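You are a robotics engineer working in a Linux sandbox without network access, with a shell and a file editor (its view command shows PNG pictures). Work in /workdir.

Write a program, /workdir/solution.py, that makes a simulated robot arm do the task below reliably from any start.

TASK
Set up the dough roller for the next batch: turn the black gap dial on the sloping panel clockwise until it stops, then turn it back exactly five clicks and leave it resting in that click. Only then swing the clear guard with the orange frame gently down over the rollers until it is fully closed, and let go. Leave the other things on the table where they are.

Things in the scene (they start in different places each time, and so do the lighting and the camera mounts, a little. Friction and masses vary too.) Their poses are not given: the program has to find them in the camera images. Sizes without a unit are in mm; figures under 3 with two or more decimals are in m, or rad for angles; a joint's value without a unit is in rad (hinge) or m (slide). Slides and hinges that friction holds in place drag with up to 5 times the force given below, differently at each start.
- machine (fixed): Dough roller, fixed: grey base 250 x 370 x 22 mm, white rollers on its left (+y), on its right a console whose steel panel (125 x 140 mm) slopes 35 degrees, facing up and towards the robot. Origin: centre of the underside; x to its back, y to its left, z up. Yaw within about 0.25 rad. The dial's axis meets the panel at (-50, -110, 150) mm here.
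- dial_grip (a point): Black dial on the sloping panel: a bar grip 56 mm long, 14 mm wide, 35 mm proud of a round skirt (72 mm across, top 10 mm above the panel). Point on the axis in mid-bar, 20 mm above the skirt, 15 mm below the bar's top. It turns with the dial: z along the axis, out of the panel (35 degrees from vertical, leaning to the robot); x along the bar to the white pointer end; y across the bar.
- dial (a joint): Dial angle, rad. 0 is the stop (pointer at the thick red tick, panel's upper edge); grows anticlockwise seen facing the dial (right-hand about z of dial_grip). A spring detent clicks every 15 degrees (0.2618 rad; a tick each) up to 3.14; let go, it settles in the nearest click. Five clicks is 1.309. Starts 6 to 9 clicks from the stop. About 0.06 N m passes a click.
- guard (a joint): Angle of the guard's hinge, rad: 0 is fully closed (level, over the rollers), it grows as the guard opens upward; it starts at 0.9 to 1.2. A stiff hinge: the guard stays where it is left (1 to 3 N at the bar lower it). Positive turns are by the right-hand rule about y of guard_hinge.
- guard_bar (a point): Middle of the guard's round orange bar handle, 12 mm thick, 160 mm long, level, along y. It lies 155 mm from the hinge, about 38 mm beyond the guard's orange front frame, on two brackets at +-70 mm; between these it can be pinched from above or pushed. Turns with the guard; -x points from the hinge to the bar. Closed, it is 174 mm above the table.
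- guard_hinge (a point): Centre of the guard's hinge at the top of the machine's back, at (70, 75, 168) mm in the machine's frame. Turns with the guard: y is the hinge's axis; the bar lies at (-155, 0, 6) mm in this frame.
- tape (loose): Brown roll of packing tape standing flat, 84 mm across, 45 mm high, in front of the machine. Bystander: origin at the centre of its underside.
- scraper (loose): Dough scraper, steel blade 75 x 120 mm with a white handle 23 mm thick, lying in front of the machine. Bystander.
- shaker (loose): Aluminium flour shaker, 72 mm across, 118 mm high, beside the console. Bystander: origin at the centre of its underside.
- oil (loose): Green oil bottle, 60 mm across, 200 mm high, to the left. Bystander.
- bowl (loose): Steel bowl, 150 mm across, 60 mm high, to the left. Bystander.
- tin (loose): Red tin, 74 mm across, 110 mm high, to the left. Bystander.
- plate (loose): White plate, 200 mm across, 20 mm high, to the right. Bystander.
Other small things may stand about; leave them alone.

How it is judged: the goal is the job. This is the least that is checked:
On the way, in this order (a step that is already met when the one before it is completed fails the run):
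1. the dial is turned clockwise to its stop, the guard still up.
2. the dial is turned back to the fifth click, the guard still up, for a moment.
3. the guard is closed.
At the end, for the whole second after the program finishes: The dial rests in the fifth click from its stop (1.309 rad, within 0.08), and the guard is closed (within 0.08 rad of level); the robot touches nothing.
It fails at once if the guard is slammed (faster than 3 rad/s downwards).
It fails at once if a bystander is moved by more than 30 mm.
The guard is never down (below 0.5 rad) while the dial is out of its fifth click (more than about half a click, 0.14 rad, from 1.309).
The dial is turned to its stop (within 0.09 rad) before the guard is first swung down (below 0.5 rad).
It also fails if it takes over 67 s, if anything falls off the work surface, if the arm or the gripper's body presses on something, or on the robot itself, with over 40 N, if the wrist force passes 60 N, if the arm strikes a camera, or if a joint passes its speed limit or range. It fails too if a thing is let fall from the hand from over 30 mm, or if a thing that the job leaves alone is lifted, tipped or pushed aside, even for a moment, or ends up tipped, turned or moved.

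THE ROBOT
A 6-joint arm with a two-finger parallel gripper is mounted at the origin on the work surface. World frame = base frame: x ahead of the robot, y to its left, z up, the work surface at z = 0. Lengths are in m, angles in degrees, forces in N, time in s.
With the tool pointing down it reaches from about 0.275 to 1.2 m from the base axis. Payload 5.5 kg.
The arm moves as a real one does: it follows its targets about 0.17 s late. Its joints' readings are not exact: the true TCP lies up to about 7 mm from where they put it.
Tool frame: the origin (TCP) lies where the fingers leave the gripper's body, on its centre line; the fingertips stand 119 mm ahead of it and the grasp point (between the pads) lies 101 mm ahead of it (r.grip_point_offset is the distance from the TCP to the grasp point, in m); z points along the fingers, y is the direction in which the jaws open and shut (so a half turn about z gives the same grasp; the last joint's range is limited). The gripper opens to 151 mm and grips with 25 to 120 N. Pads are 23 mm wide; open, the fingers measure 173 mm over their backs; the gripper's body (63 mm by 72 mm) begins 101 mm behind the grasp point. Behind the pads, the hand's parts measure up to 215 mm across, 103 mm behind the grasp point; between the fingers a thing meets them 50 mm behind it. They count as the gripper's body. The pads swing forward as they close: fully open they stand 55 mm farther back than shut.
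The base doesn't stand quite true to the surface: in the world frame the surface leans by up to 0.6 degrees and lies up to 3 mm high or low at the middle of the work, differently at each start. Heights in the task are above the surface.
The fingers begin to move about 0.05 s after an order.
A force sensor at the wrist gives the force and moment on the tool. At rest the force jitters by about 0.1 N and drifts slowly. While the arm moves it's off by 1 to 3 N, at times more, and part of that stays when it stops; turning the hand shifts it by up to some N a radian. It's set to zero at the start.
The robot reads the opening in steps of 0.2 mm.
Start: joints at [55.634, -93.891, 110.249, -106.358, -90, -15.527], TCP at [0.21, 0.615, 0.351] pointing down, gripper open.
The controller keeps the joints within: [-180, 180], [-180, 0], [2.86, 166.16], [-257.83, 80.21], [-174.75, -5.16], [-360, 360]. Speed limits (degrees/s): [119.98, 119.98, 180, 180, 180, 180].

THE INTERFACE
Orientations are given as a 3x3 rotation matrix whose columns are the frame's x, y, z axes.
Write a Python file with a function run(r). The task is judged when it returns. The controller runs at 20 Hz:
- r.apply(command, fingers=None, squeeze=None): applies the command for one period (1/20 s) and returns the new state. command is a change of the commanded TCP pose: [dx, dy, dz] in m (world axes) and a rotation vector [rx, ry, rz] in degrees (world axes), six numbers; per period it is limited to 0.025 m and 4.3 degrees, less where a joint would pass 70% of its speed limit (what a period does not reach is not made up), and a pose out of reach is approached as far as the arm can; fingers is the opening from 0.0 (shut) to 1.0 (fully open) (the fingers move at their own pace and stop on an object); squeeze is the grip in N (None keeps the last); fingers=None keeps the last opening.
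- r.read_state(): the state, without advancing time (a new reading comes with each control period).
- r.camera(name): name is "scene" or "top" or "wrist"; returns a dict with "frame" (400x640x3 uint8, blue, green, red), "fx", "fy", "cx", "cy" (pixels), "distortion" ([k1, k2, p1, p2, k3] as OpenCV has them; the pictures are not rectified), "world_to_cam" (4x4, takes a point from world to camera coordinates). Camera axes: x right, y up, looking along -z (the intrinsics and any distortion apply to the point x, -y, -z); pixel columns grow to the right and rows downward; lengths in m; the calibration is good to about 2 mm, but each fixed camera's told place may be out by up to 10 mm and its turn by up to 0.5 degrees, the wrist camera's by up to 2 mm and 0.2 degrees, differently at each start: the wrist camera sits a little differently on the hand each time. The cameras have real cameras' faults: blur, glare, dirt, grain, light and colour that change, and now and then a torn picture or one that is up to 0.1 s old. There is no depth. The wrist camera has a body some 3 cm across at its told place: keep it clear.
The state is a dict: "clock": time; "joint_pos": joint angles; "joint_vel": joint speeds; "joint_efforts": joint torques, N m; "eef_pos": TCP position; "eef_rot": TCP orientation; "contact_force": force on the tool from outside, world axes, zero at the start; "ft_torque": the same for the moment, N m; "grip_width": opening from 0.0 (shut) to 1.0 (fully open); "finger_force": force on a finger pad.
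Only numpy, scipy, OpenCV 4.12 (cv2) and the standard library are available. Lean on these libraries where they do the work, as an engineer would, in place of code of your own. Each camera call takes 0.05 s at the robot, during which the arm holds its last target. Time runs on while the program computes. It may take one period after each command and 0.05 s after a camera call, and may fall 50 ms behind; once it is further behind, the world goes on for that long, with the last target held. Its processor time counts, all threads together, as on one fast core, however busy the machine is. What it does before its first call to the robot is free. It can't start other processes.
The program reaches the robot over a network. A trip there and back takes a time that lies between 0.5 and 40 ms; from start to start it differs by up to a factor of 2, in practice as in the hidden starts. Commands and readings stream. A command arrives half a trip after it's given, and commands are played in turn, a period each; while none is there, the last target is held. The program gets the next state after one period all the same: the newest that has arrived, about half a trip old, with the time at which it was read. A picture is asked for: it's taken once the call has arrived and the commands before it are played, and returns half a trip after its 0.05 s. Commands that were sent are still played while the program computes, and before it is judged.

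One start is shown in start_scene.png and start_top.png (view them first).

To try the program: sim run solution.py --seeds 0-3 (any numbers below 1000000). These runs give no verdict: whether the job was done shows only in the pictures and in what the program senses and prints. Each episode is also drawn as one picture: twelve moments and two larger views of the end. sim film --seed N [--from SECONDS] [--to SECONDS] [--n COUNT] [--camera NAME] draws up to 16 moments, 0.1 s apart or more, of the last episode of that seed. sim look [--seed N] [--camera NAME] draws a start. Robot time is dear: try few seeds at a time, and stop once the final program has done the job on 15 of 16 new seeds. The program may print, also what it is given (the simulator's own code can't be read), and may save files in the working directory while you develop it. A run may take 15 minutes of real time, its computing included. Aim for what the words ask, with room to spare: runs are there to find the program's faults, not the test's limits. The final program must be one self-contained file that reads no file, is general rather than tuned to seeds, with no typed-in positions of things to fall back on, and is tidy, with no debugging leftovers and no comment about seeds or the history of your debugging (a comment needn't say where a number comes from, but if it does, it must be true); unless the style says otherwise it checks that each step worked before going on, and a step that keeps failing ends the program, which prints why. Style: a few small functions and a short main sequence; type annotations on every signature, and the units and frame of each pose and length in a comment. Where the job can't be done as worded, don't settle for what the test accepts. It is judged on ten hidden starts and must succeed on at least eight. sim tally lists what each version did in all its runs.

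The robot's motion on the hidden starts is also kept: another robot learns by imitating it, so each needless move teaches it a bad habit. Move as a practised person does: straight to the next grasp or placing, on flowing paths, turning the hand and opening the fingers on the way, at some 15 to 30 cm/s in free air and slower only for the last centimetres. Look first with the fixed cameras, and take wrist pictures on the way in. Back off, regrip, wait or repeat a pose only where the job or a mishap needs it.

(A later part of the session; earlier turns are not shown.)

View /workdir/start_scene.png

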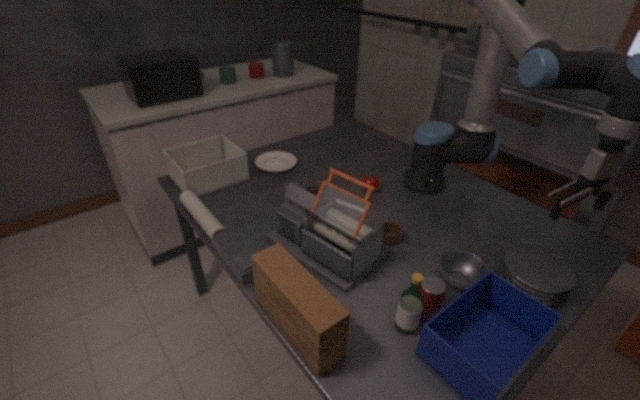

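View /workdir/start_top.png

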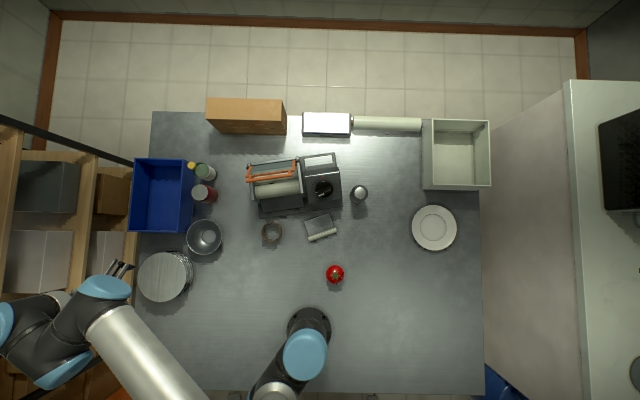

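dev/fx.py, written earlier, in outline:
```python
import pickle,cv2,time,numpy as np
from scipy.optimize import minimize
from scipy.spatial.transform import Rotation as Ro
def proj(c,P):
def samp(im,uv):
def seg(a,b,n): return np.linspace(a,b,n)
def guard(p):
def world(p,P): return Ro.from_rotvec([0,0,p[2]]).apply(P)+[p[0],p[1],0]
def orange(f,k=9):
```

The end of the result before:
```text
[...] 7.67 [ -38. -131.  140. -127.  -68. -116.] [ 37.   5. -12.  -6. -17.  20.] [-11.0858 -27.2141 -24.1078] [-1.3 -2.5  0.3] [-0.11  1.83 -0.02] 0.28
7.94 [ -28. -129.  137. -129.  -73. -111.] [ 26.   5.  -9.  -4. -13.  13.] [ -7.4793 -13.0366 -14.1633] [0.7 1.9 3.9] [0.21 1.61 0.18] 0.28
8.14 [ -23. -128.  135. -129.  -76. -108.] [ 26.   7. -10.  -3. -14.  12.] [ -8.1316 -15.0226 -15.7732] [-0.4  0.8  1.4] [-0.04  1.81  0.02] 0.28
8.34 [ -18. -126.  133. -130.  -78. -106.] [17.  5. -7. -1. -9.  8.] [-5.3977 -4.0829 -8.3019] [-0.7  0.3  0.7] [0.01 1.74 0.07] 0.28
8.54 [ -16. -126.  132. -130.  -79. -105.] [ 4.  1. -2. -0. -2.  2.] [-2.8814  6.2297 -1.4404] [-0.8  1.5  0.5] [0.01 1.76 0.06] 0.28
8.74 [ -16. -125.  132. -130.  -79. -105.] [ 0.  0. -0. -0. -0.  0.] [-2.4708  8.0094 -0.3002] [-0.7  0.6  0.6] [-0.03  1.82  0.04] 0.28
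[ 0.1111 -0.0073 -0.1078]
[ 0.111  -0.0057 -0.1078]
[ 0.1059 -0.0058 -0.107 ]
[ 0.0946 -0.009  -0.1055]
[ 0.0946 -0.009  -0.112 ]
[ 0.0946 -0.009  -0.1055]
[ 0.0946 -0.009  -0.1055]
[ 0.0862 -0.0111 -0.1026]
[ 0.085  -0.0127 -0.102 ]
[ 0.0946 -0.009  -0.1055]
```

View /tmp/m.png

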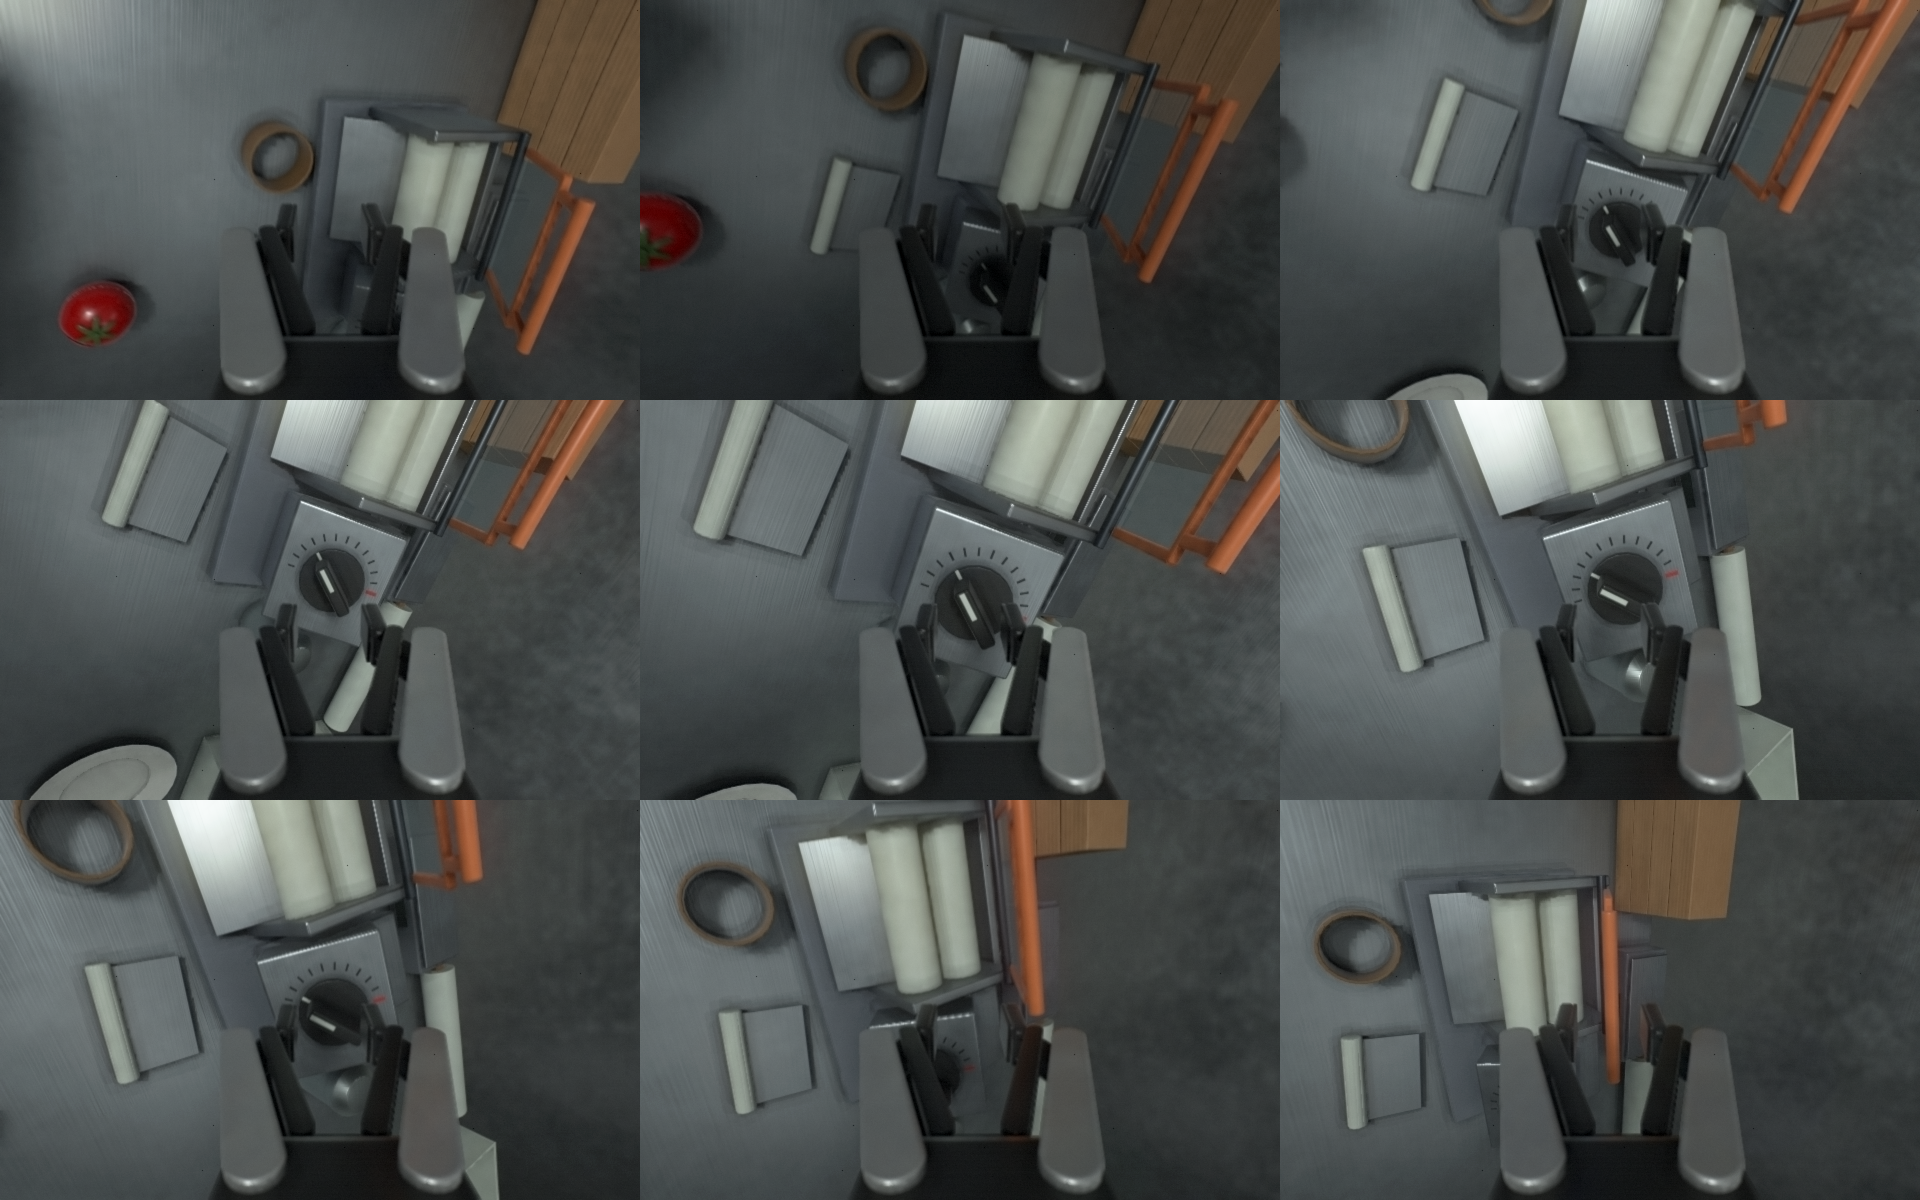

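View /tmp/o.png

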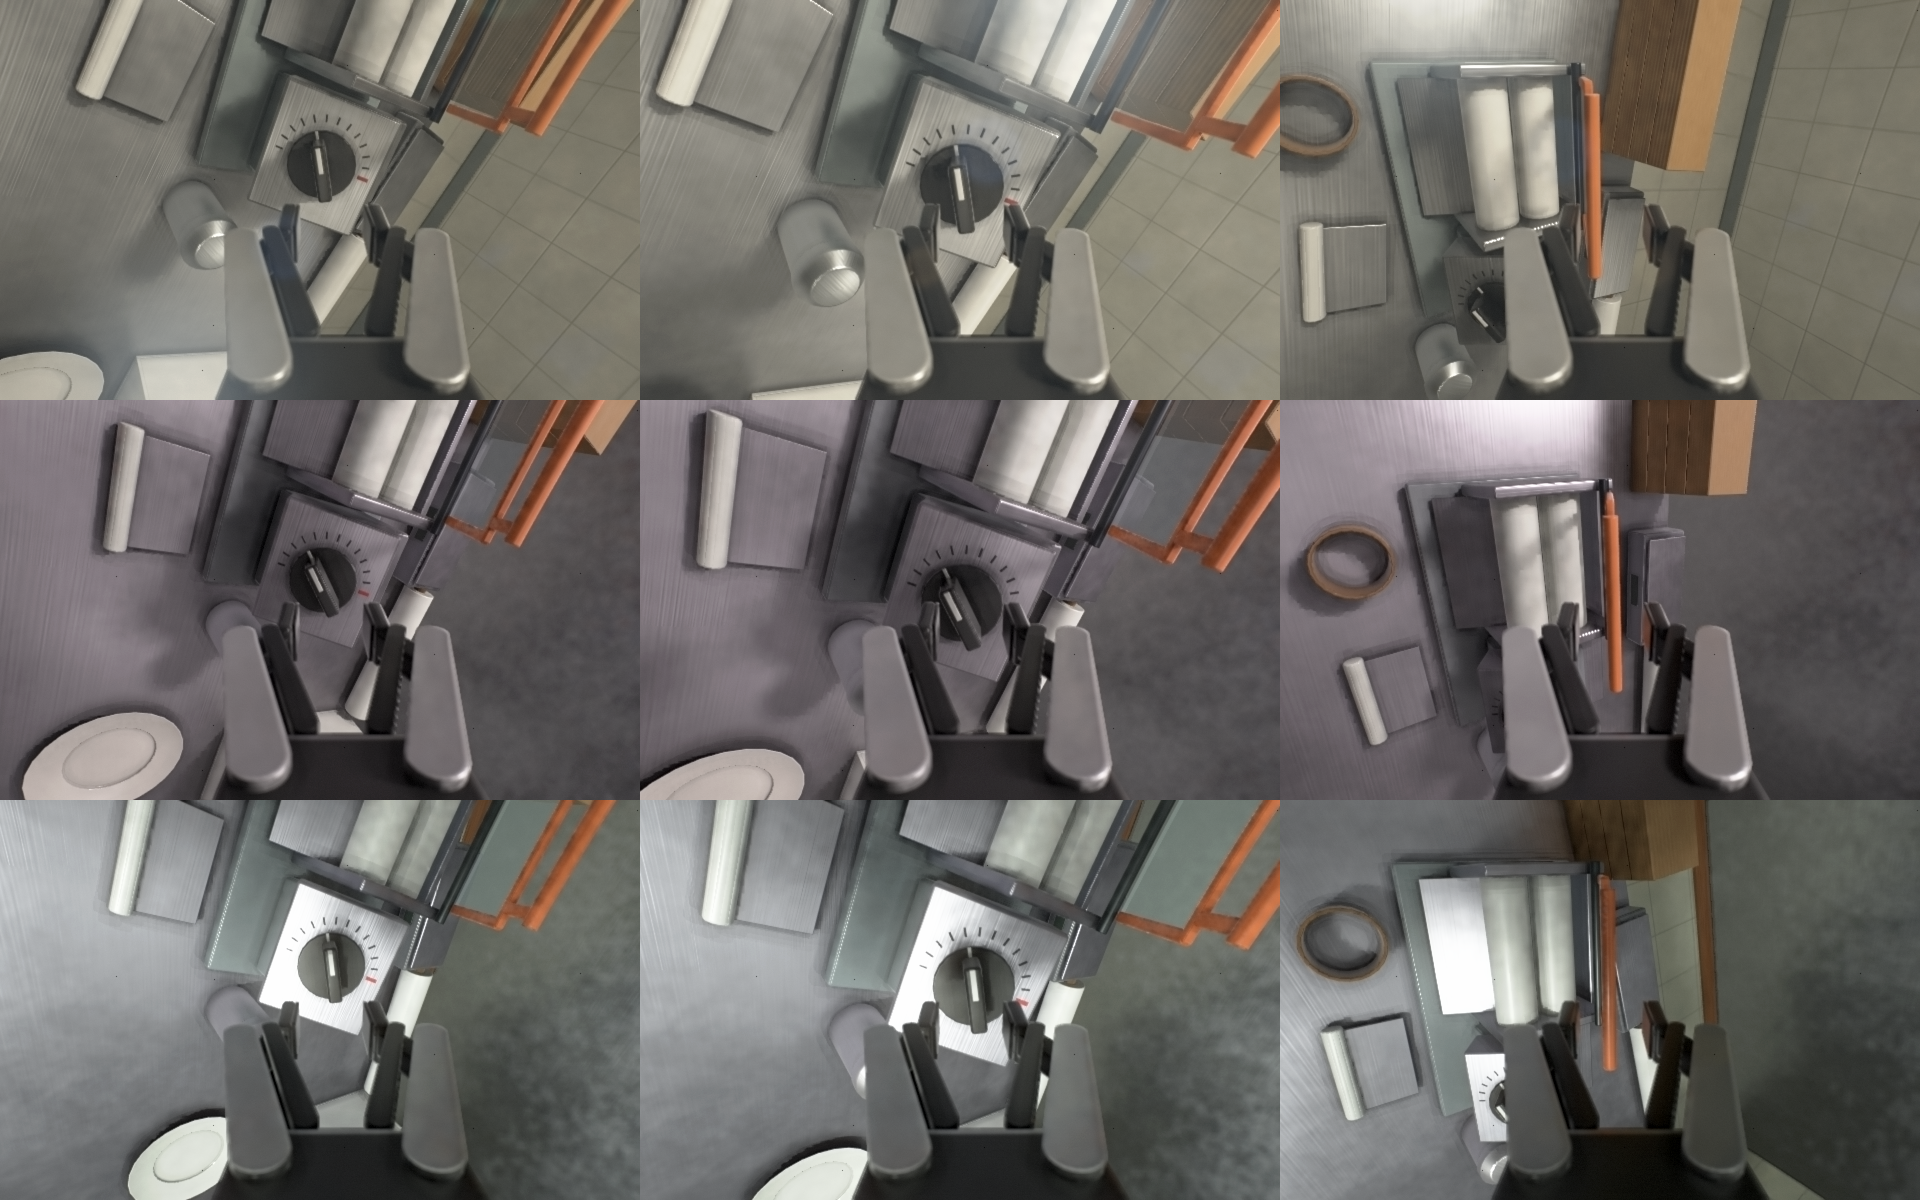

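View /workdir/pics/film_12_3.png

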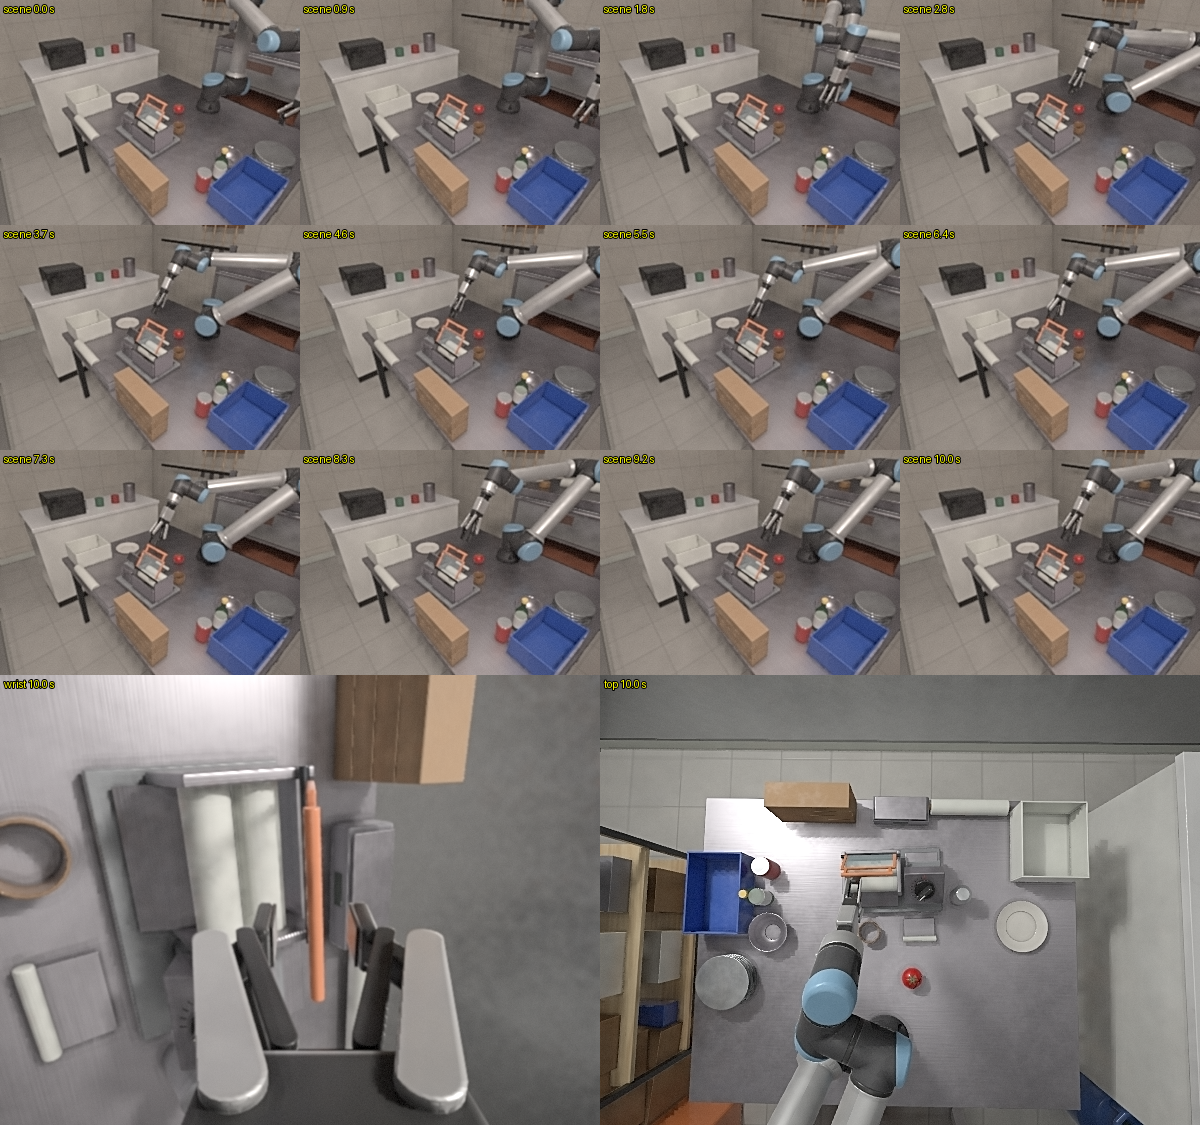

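```bash
cd /workdir; cat > dev/v2.py <<'E'
from fx import *
def panel(q):  # q: dial xyz, yaw
    return Ro.from_euler('z',q[3])*Ro.from_euler('y',-35,degrees=True)
def rect(c,q,h,half=.08,res=.00025):
    a=np.arange(-half,half,res);X,Y=np.meshgrid(-a,-a,indexing='ij')
    P=np.stack([X,Y,X*0+h],-1)@panel(q).as_matrix().T+q[:3]
    return cv2.remap(c['frame'],proj(c,P).astype('f4'),None,cv2.INTER_CUBIC)
from scipy.optimize import least_squares
A=np.radians(np.arange(13)*15)
def ticks(c,q,R=.046):
    g=np.log(c['frame'][...,1].astype('f4')+8)
    u=np.linspace(-.008,.008,33);v=np.linspace(-.004,.004,17)
    er=np.c_[np.cos(A),np.sin(A),0*A];et=np.c_[-np.sin(A),np.cos(A),0*A]
    P=er[:,None,None]*(R+u)[None,:,None,None]+et[:,None,None]*v[None,None,:,None]
    uv=proj(c,P@panel(q).as_matrix().T+q[:3]);s=samp(g,uv)
    w=np.maximum(np.minimum(s[...,:1],s[...,-1:])-s,0);w=np.maximum(w-.3*w.max((1,2),keepdims=True),0)
    return (w[...,None]*uv).sum((1,2))/(w.sum((1,2))[:,None]+1e-9),er*R
if __name__=='__main__':
  out=[]
  for s in (1,2,3,4):
    d=pickle.load(open(f'data/w{s}.pkl','rb'));p=d['p']
    q=np.r_[world(p,[-.05,-.11,.15]),p[2]]
    c=d['pics'][3][0]
    g=np.log(rect(c,q,0,.1,.001)[...,1].astype('f4')+8);b=cv2.morphologyEx(g,cv2.MORPH_BLACKHAT,np.ones((5,5)))
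    t=np.zeros((111,111),'f4')
    for a in A: cv2.line(t,(int(round(55-42*np.sin(a))),int(round(55-42*np.cos(a)))),(int(round(55-50*np.sin(a))),int(round(55-50*np.cos(a)))),1)
    m=cv2.matchTemplate(b,cv2.GaussianBlur(t,(0,0),1.2),cv2.TM_CCOEFF_NORMED);_,sc,_,(j,i)=cv2.minMaxLoc(m)
    q[:3]+=panel(q).apply([(45-i)*.001,(45-j)*.001,0]);print(s,sc,i,j,p)
    for k in (3,4,5,6,7,2):
      c=d['pics'][k][0];qq=q.copy()
      for it in range(3):
        uv,P=ticks(c,qq);f=least_squares(lambda q:(proj(c,panel(q).apply(P)+q[:3])-uv).ravel(),qq,loss='cauchy',f_scale=.3);qq=f.x
      print(k,qq,np.linalg.norm(f.fun.reshape(-1,2),axis=1).round(1))
      if k==3:q=qq
      if k==5 and s in(1,4): out.append(np.hstack([rect(c,qq,h) for h in (0,.01,.045)]))
  cv2.imwrite('/tmp/m.png',np.vstack(out))
E
PYTHONPATH=dev python3 dev/v2.py
```

View /tmp/m.png

```text
Traceback (most recent call last):
  File "/workdir/dev/v2.py", line 1, in <module>
    from fx import *
  File "/workdir/dev/fx.py", line 1, in <module>
    import pickle,cv2,time,numpy as np
ModuleNotFoundError: No module named 'cv2'
```

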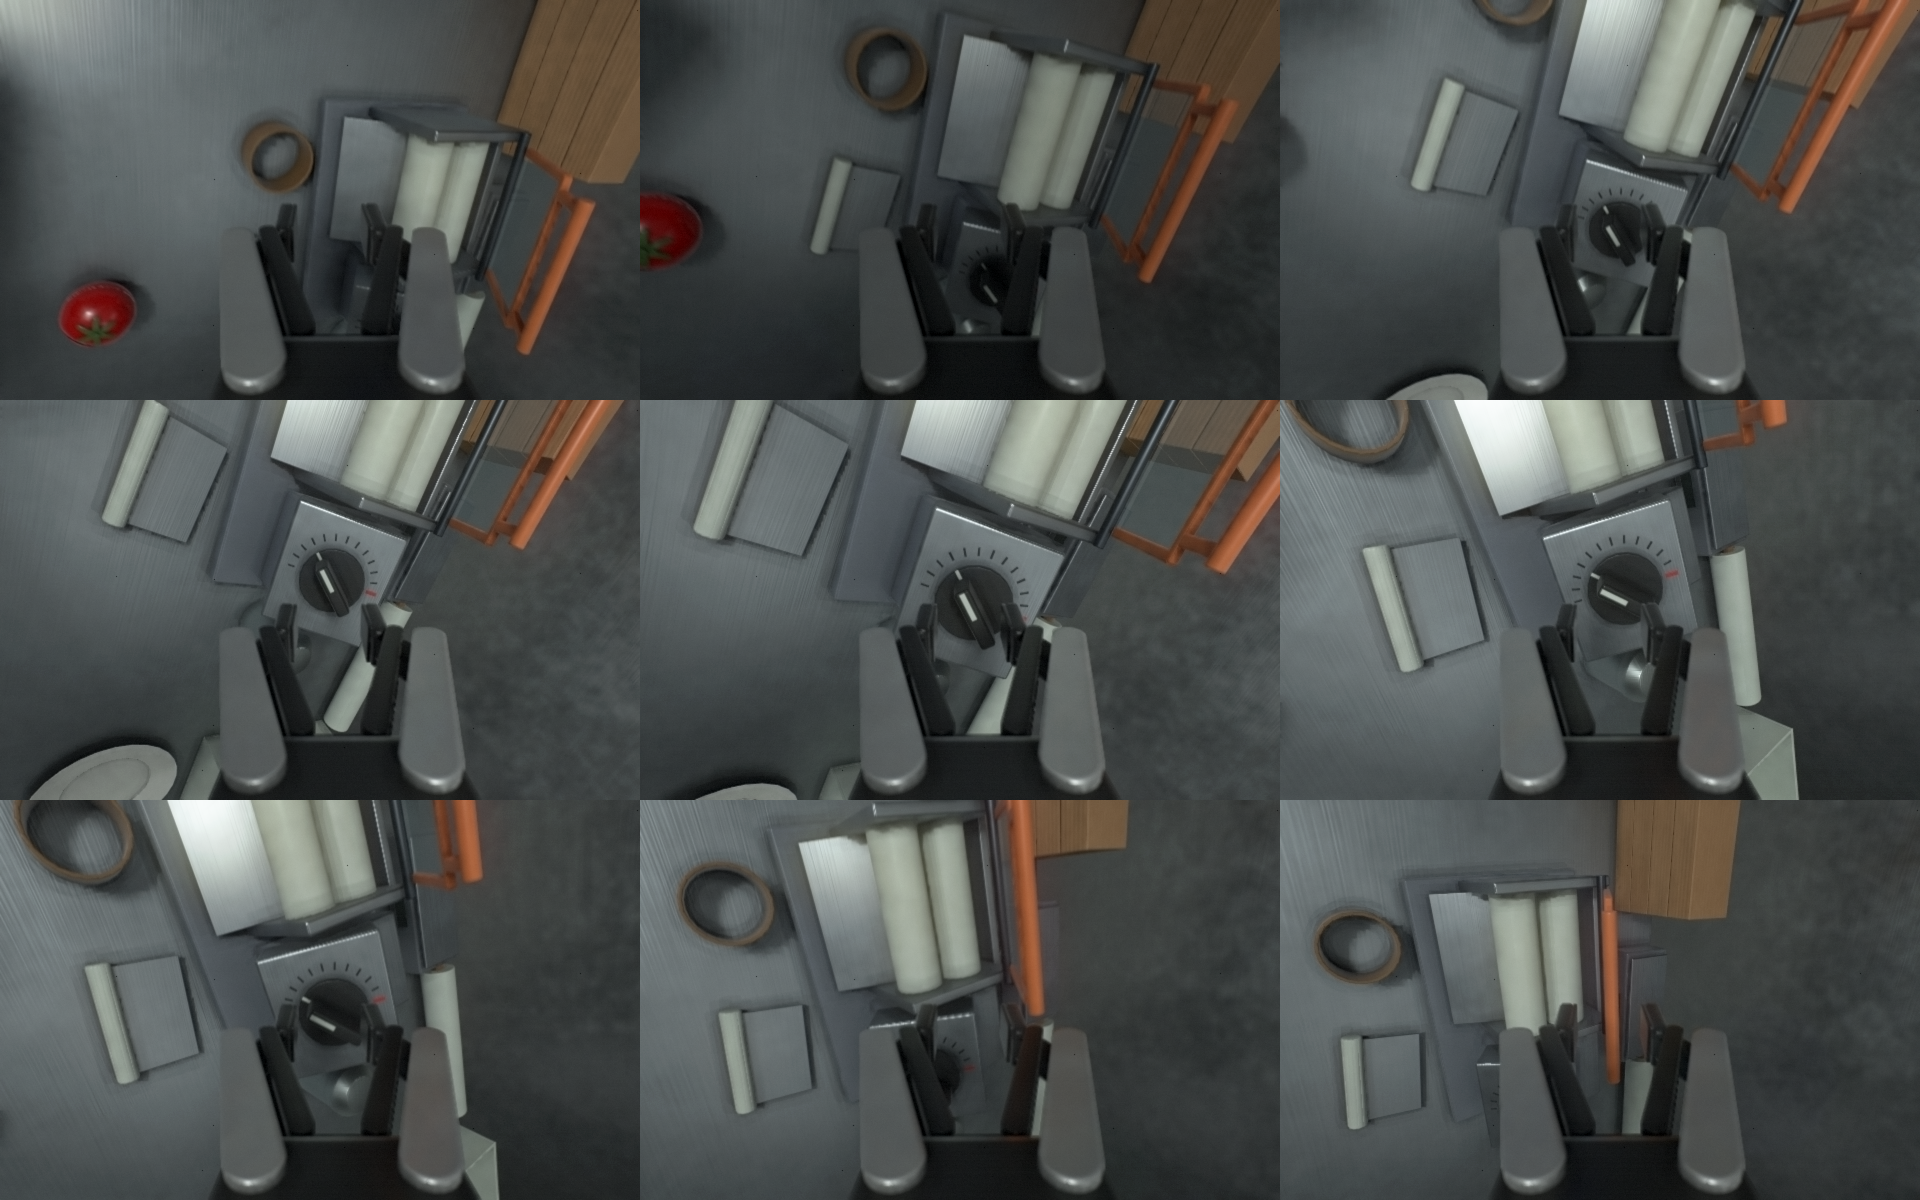

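```bash
cd /workdir; python3 dev/v2.py
```

View /tmp/m.png

```text
1 0.5238789319992065 40 53 [ 0.6266  0.0147  0.0557  0.9959 -7.7982  3.6601]
3 [ 0.5913 -0.106   0.1503  0.0903] [0.3 0.2 0.1 0.1 0.3 0.  0.1 0.3 0.1 0.1 0.  0.  0.1]
4 [ 0.5914 -0.1059  0.15    0.0887] [0.3 0.2 0.1 0.1 0.  0.1 0.1 0.1 0.3 0.1 0.1 0.1 0.2]
5 [ 0.5919 -0.1056  0.1494  0.0915] [8.5 0.1 0.1 0.1 0.  0.  0.1 0.3 0.1 0.2 0.  0.1 0.2]
6 [ 0.5921 -0.1037  0.1504  0.092 ] [0.1 0.1 0.  0.2 0.1 0.1 0.  0.1 0.1 0.2 0.  0.1 0.6]
7 [ 0.5921 -0.1034  0.151   0.0904] [1.  0.  0.1 0.2 0.1 0.2 0.1 0.1 0.1 0.1 1.1 1.4 3.6]
2 [ 0.5919 -0.1049  0.1501  0.0899] [3.8 1.7 1.9 2.3 7.1 0.2 0.2 0.  0.1 0.2 0.1 0.1 0.4]
2 0.64875328540802 52 47 [0.6479 0.0644 0.1934 1.0978 1.3622 0.7984]
3 [ 0.6101 -0.056   0.151   0.2035] [0.1 0.2 0.2 0.2 0.2 0.1 0.1 0.4 0.  0.3 0.1 0.1 0.5]
4 [ 0.6099 -0.0559  0.1511  0.204 ] [0.1 0.1 0.3 0.1 0.4 0.2 0.1 0.1 0.1 0.3 0.1 0.1 0.3]
5 [ 0.6106 -0.0557  0.1501  0.205 ] [3.9 0.1 0.1 0.2 0.4 0.4 0.1 0.1 0.  0.1 0.1 0.1 0.4]
6 [ 0.6101 -0.055   0.1515  0.2046] [0.1 0.2 0.  0.3 0.3 0.2 0.2 0.3 0.  0.6 0.1 0.1 0.3]
7 [ 0.6108 -0.0548  0.1515  0.2066] [0.2 0.1 0.1 0.2 0.3 0.3 0.  0.5 0.1 0.5 0.  0.3 0.7]
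2 [ 0.6099 -0.0549  0.1513  0.1995] [3.8 2.1 3.5 0.3 0.4 0.1 0.1 0.3 0.1 0.4 0.1 0.1 2. ]
3 0.4571470618247986 56 38 [ 0.6189 -0.0313  0.0361  0.9356  0.0675  0.6054]
3 [ 0.5587 -0.1347  0.15    0.0497] [0.1 0.2 0.  0.  0.1 0.3 0.2 0.2 0.2 0.3 0.1 0.2 0.3]
4 [ 0.5595 -0.1348  0.1491  0.0514] [0.4 0.1 0.2 0.2 0.2 0.1 0.2 0.4 0.2 0.4 0.2 0.4 0.1]
5 [ 0.5603 -0.1347  0.1483  0.0531] [2.4 4.3 0.1 0.  0.2 0.2 0.1 0.2 0.2 0.3 0.3 0.1 0.2]
6 [ 0.561  -0.1335  0.1496  0.0532] [0.1 0.2 0.1 0.2 0.1 0.4 0.2 0.3 0.2 0.3 0.1 0.5 7.9]
7 [ 0.561  -0.1333  0.1499  0.0501] [2.4 0.1 0.1 0.4 0.2 0.5 0.3 0.1 0.3 0.9 1.8 3.1 0.4]
2 [ 0.5528 -0.1302  0.1578  0.0416] [1.8 1.3 1.9 2.9 0.1 0.8 0.3 0.1 0.1 0.3 0.7 0.1 0.6]
4 0.5972593426704407 43 45 [ 0.6584  0.0172 -0.2126  1.0149 -2.6438 -3.3537]
3 [ 0.5889 -0.0806  0.1514 -0.1863] [0.1 0.2 0.  0.2 0.  0.  0.  0.1 0.6 0.1 0.2 0.3 0.5]
4 [ 0.5886 -0.0803  0.1517 -0.1841] [0.5 0.1 0.1 0.1 0.1 0.4 0.  0.1 0.5 0.2 0.  0.1 0.1]
5 [ 0.5895 -0.0803  0.1508 -0.1834] [3.8 0.1 0.1 0.  0.1 0.  0.2 0.2 0.2 0.1 0.2 0.1 0.2]
6 [ 0.5899 -0.0789  0.153  -0.1848] [0.3 0.2 0.2 0.1 0.1 0.4 0.2 0.3 0.4 0.2 0.3 0.2 0.2]
7 [ 0.5898 -0.0786  0.154  -0.1853] [0.2 0.1 0.5 0.2 0.3 0.2 0.4 0.5 0.5 0.2 0.3 0.1 1.3]
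2 [ 0.5895 -0.0797  0.1516 -0.1797] [446.1   0.1   0.    0.3   0.2   0.1   0.2   0.2   0.2   0.    0.1   0.1   0.1]
```

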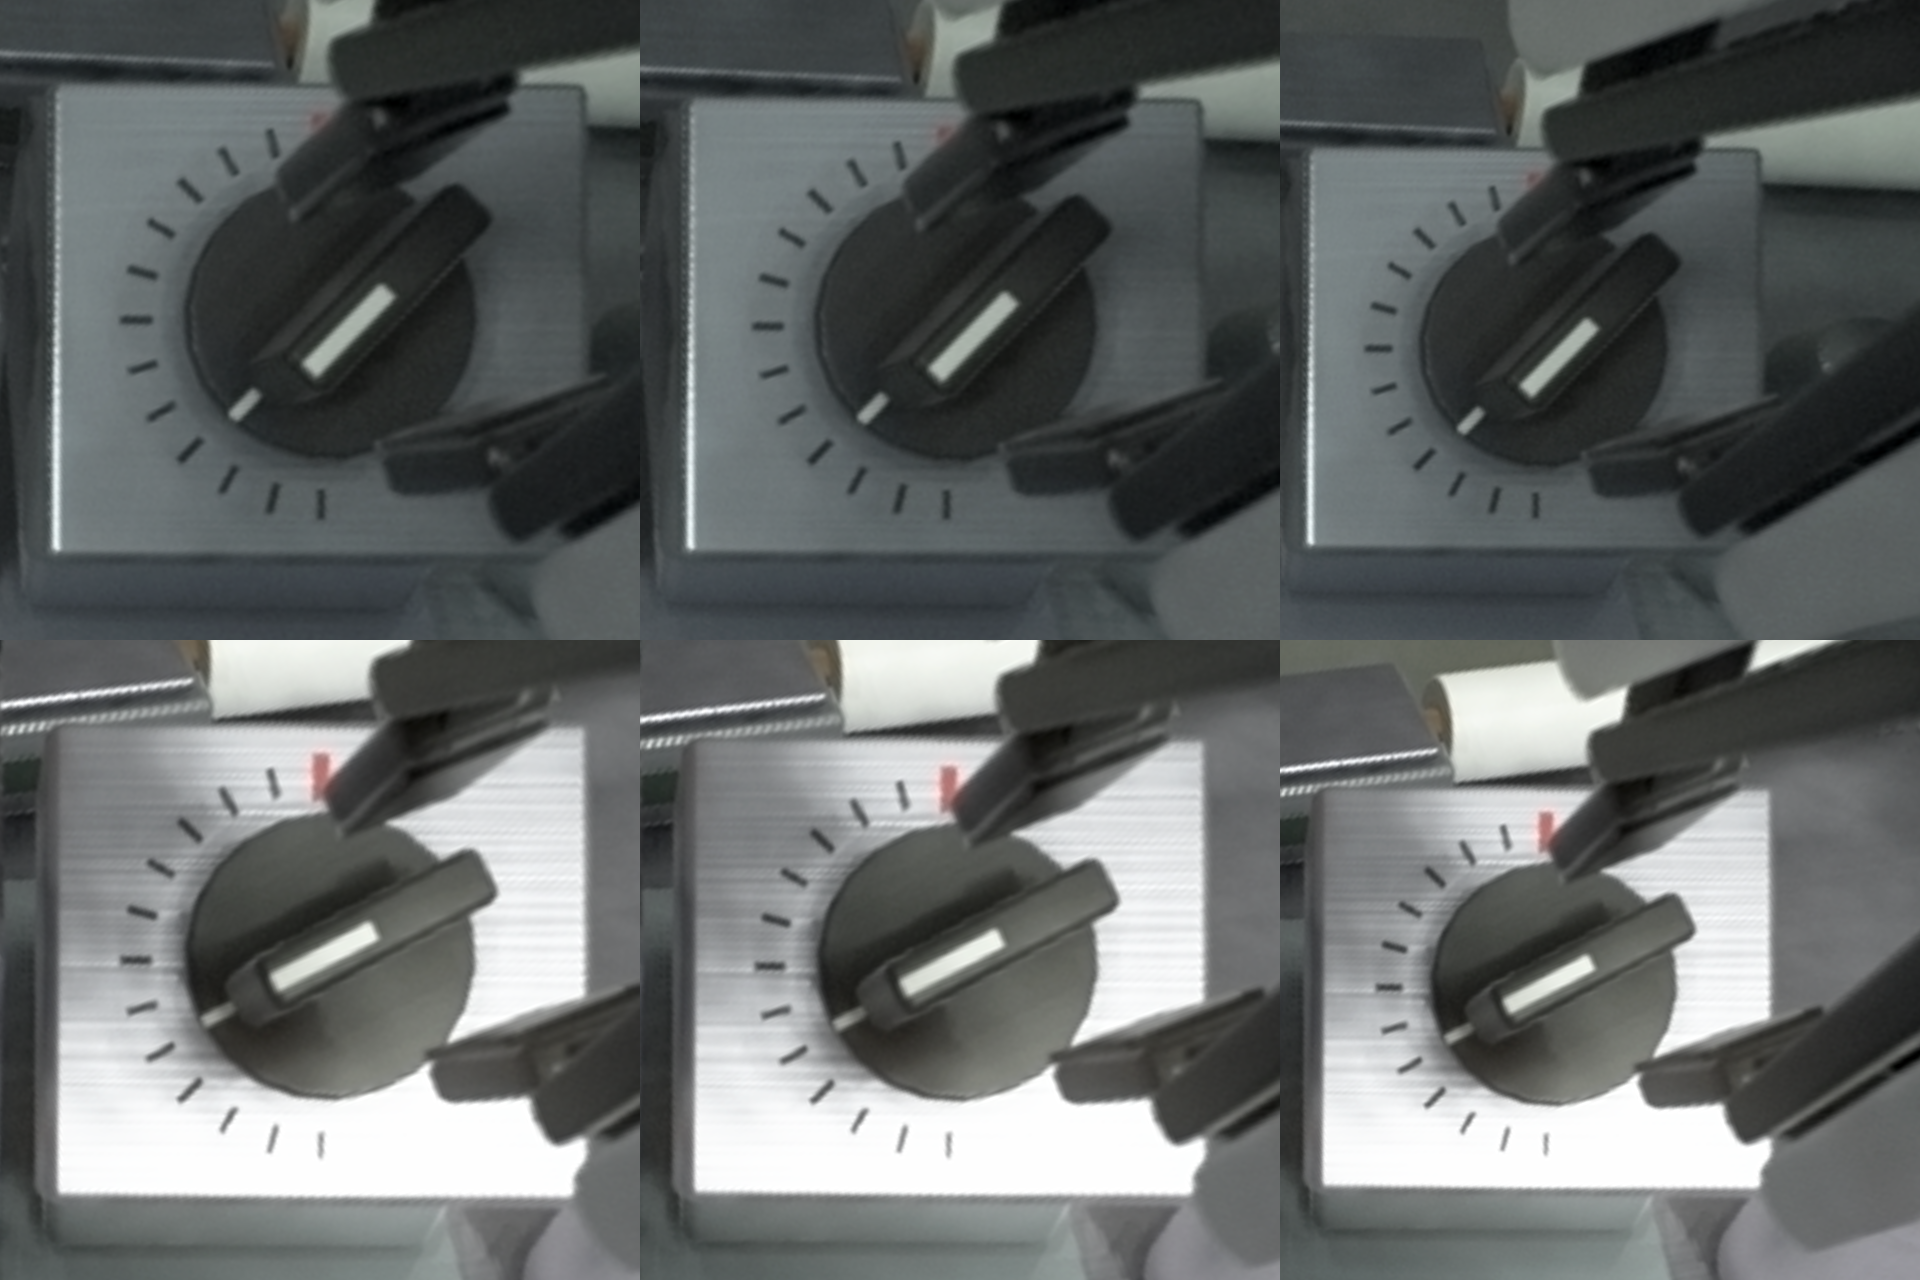

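```bash
cd /workdir; cat > dev/v3.py <<'E'
from v2 import *
Q={1:[0.5913,-0.106,0.1503,0.0903],2:[0.6101,-0.056,0.151,0.2035],3:[0.5587,-0.1347,0.15,0.0497],4:[0.5889,-0.0806,0.1514,-0.1863]}
ang={1:135,2:120,3:135,4:120}
for s in Q:
    d=pickle.load(open(f'data/w{s}.pkl','rb'));obs=[]
    for k in (3,5,6):
        c=d['pics'][k][0];qq=np.array(Q[s])
        for it in range(3):
            uv,P=ticks(c,qq);qq=least_squares(lambda q:(proj(c,panel(q).apply(P)+q[:3])-uv).ravel(),qq,loss='cauchy',f_scale=.3).x
        im=rect(c,qq,.045,.032)[...,1].astype('f4');a=np.radians(ang[s]);ar=np.arange(-.032,.032,.00025);X,Y=np.meshgrid(-ar,-ar,indexing='ij')
        U=X*np.cos(a)+Y*np.sin(a);V=-X*np.sin(a)+Y*np.cos(a);m=(abs(V)<.006)&(U>-.004)&(U<.031)
        lo,hi=np.percentile(im[m],[20,95]);w=m&(im>(lo+hi)/2)
        st=proj(c,panel(qq).apply([X[w].mean(),Y[w].mean(),.045])+qq[:3])
        print('  stripe',U[w].mean(),V[w].mean(),U[w].std()*12**.5,V[w].std()*12**.5)
        obs.append((c,uv,st))
    def res(x,R=None):
        out=[]
        for c,uv,st in obs:
            c=dict(c);W=c['world_to_cam'].copy();W[:3,3]+=x[7:10];c['world_to_cam']=W
            out+=[(proj(c,panel(x).apply(P/.046*x[4])+x[:3])-uv)[1:].ravel(),proj(c,panel(x).apply([x[5]*np.cos(a),x[5]*np.sin(a),x[6]])+x[:3])-st]
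        return np.r_[np.concatenate(out),x[7:10]*150]
    f=least_squares(res,np.r_[Q[s],.046,.014,.045,0,0,0],loss='cauchy',f_scale=.3,x_scale='jac');print(s,f.x)
    # guard model
    q=f.x
    from scipy.optimize import minimize
    if s in(1,4):
        c=d['pics'][1][0]
E
python3 dev/v3.py
cat > dev/v4.py <<'E'
from v2 import *
out=[]
for s,q in {1:[0.5913,-0.106,0.1503,0.0903],2:[0.6101,-0.056,0.151,0.2035]}.items():
    d=pickle.load(open(f'data/w{s}.pkl','rb'));q=np.array(q);q[:3]+=panel(q).apply([0,-.002,-.006])
    M=Ro.from_euler('z',q[3]);H=q[:3]+M.apply([.12,.185,.018]);row=[]
    for k in (1,3,9):
        c=d['pics'][k][0];im=cv2.resize(c['frame'],None,fx=2,fy=2,interpolation=cv2.INTER_CUBIC)
        m=cv2.GaussianBlur(orange(c['frame'],35),(0,0),3)
        pts=lambda a,G=G:(M*Ro.from_euler('y',a)).apply(G)+H
        a=max(np.arange(.8,1.3,.005),key=lambda a:samp(m,proj(c,pts(a,G[:16]))).sum());print(s,k,a,d['p'][3])
        for p in proj(c,pts(a)): cv2.circle(im,tuple((p*2+1).astype(int)),2,(0,255,0),-1)
        row.append(im[:720,640:] if k<9 else im[:720,320:960])
    out.append(np.hstack(row))
cv2.imwrite('/tmp/m.png',np.vstack(out))
E
python3 dev/v4.py
```

View /tmp/m.png

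```text
  stripe 0.013932296466025052 -0.0006618634115738189 0.023943534244271016 0.004474519557966458
  stripe 0.013851592759421933 -0.0007621516331592908 0.023921652681231576 0.004488024837397804
  stripe 0.013806928897041755 -0.000884795741539148 0.023819292695034935 0.004554830180367348
1 [ 0.6002 -0.1059  0.144   0.0919  0.0474  0.0134  0.0434 -0.0029 -0.0013 -0.0004]
  stripe 0.013581765705333844 -0.00031361040215227543 0.023700475011539685 0.00436843745232568
  stripe 0.013781450470173248 -0.00035108506869584004 0.023916619411621463 0.0043407176983452055
  stripe 0.013650392864829023 -0.0006990688968857367 0.023770338163555112 0.004528593017610702
2 [ 0.6101 -0.056   0.151   0.2035  0.046   0.0138  0.0417  0.      0.      0.    ]
  stripe 0.013575220266585674 -0.000658639114138786 0.023923948812360547 0.004424072217563699
  stripe 0.013749252523411271 -0.000601537560341912 0.023901085394853226 0.004460178669025754
  stripe 0.013013737708144022 -0.0010533219162006772 0.024413490441704107 0.0057052180904373865
3 [ 0.5666 -0.1366  0.1433  0.0524  0.0472  0.0129  0.043  -0.0016 -0.     -0.    ]
  stripe 0.012603462378622638 -0.001146324178135815 0.02245795816908093 0.004568959116828083
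  stripe 0.013763390071403613 -0.0012020077294513912 0.023955821381511998 0.0045752945879238335
  stripe 0.013604375762508124 -0.0013595263072360229 0.023667573530825624 0.005074867545670738
4 [ 0.5889 -0.0806  0.1514 -0.1863  0.046   0.0141  0.0443  0.      0.      0.    ]
1 1 0.9600000000000002 0.9958818300687344
1 3 0.9550000000000002 0.9958818300687344
1 9 0.9700000000000002 0.9958818300687344
2 1 1.0800000000000003 1.0978078370346536
2 3 1.0750000000000002 1.0978078370346536
2 9 1.0700000000000003 1.0978078370346536
```

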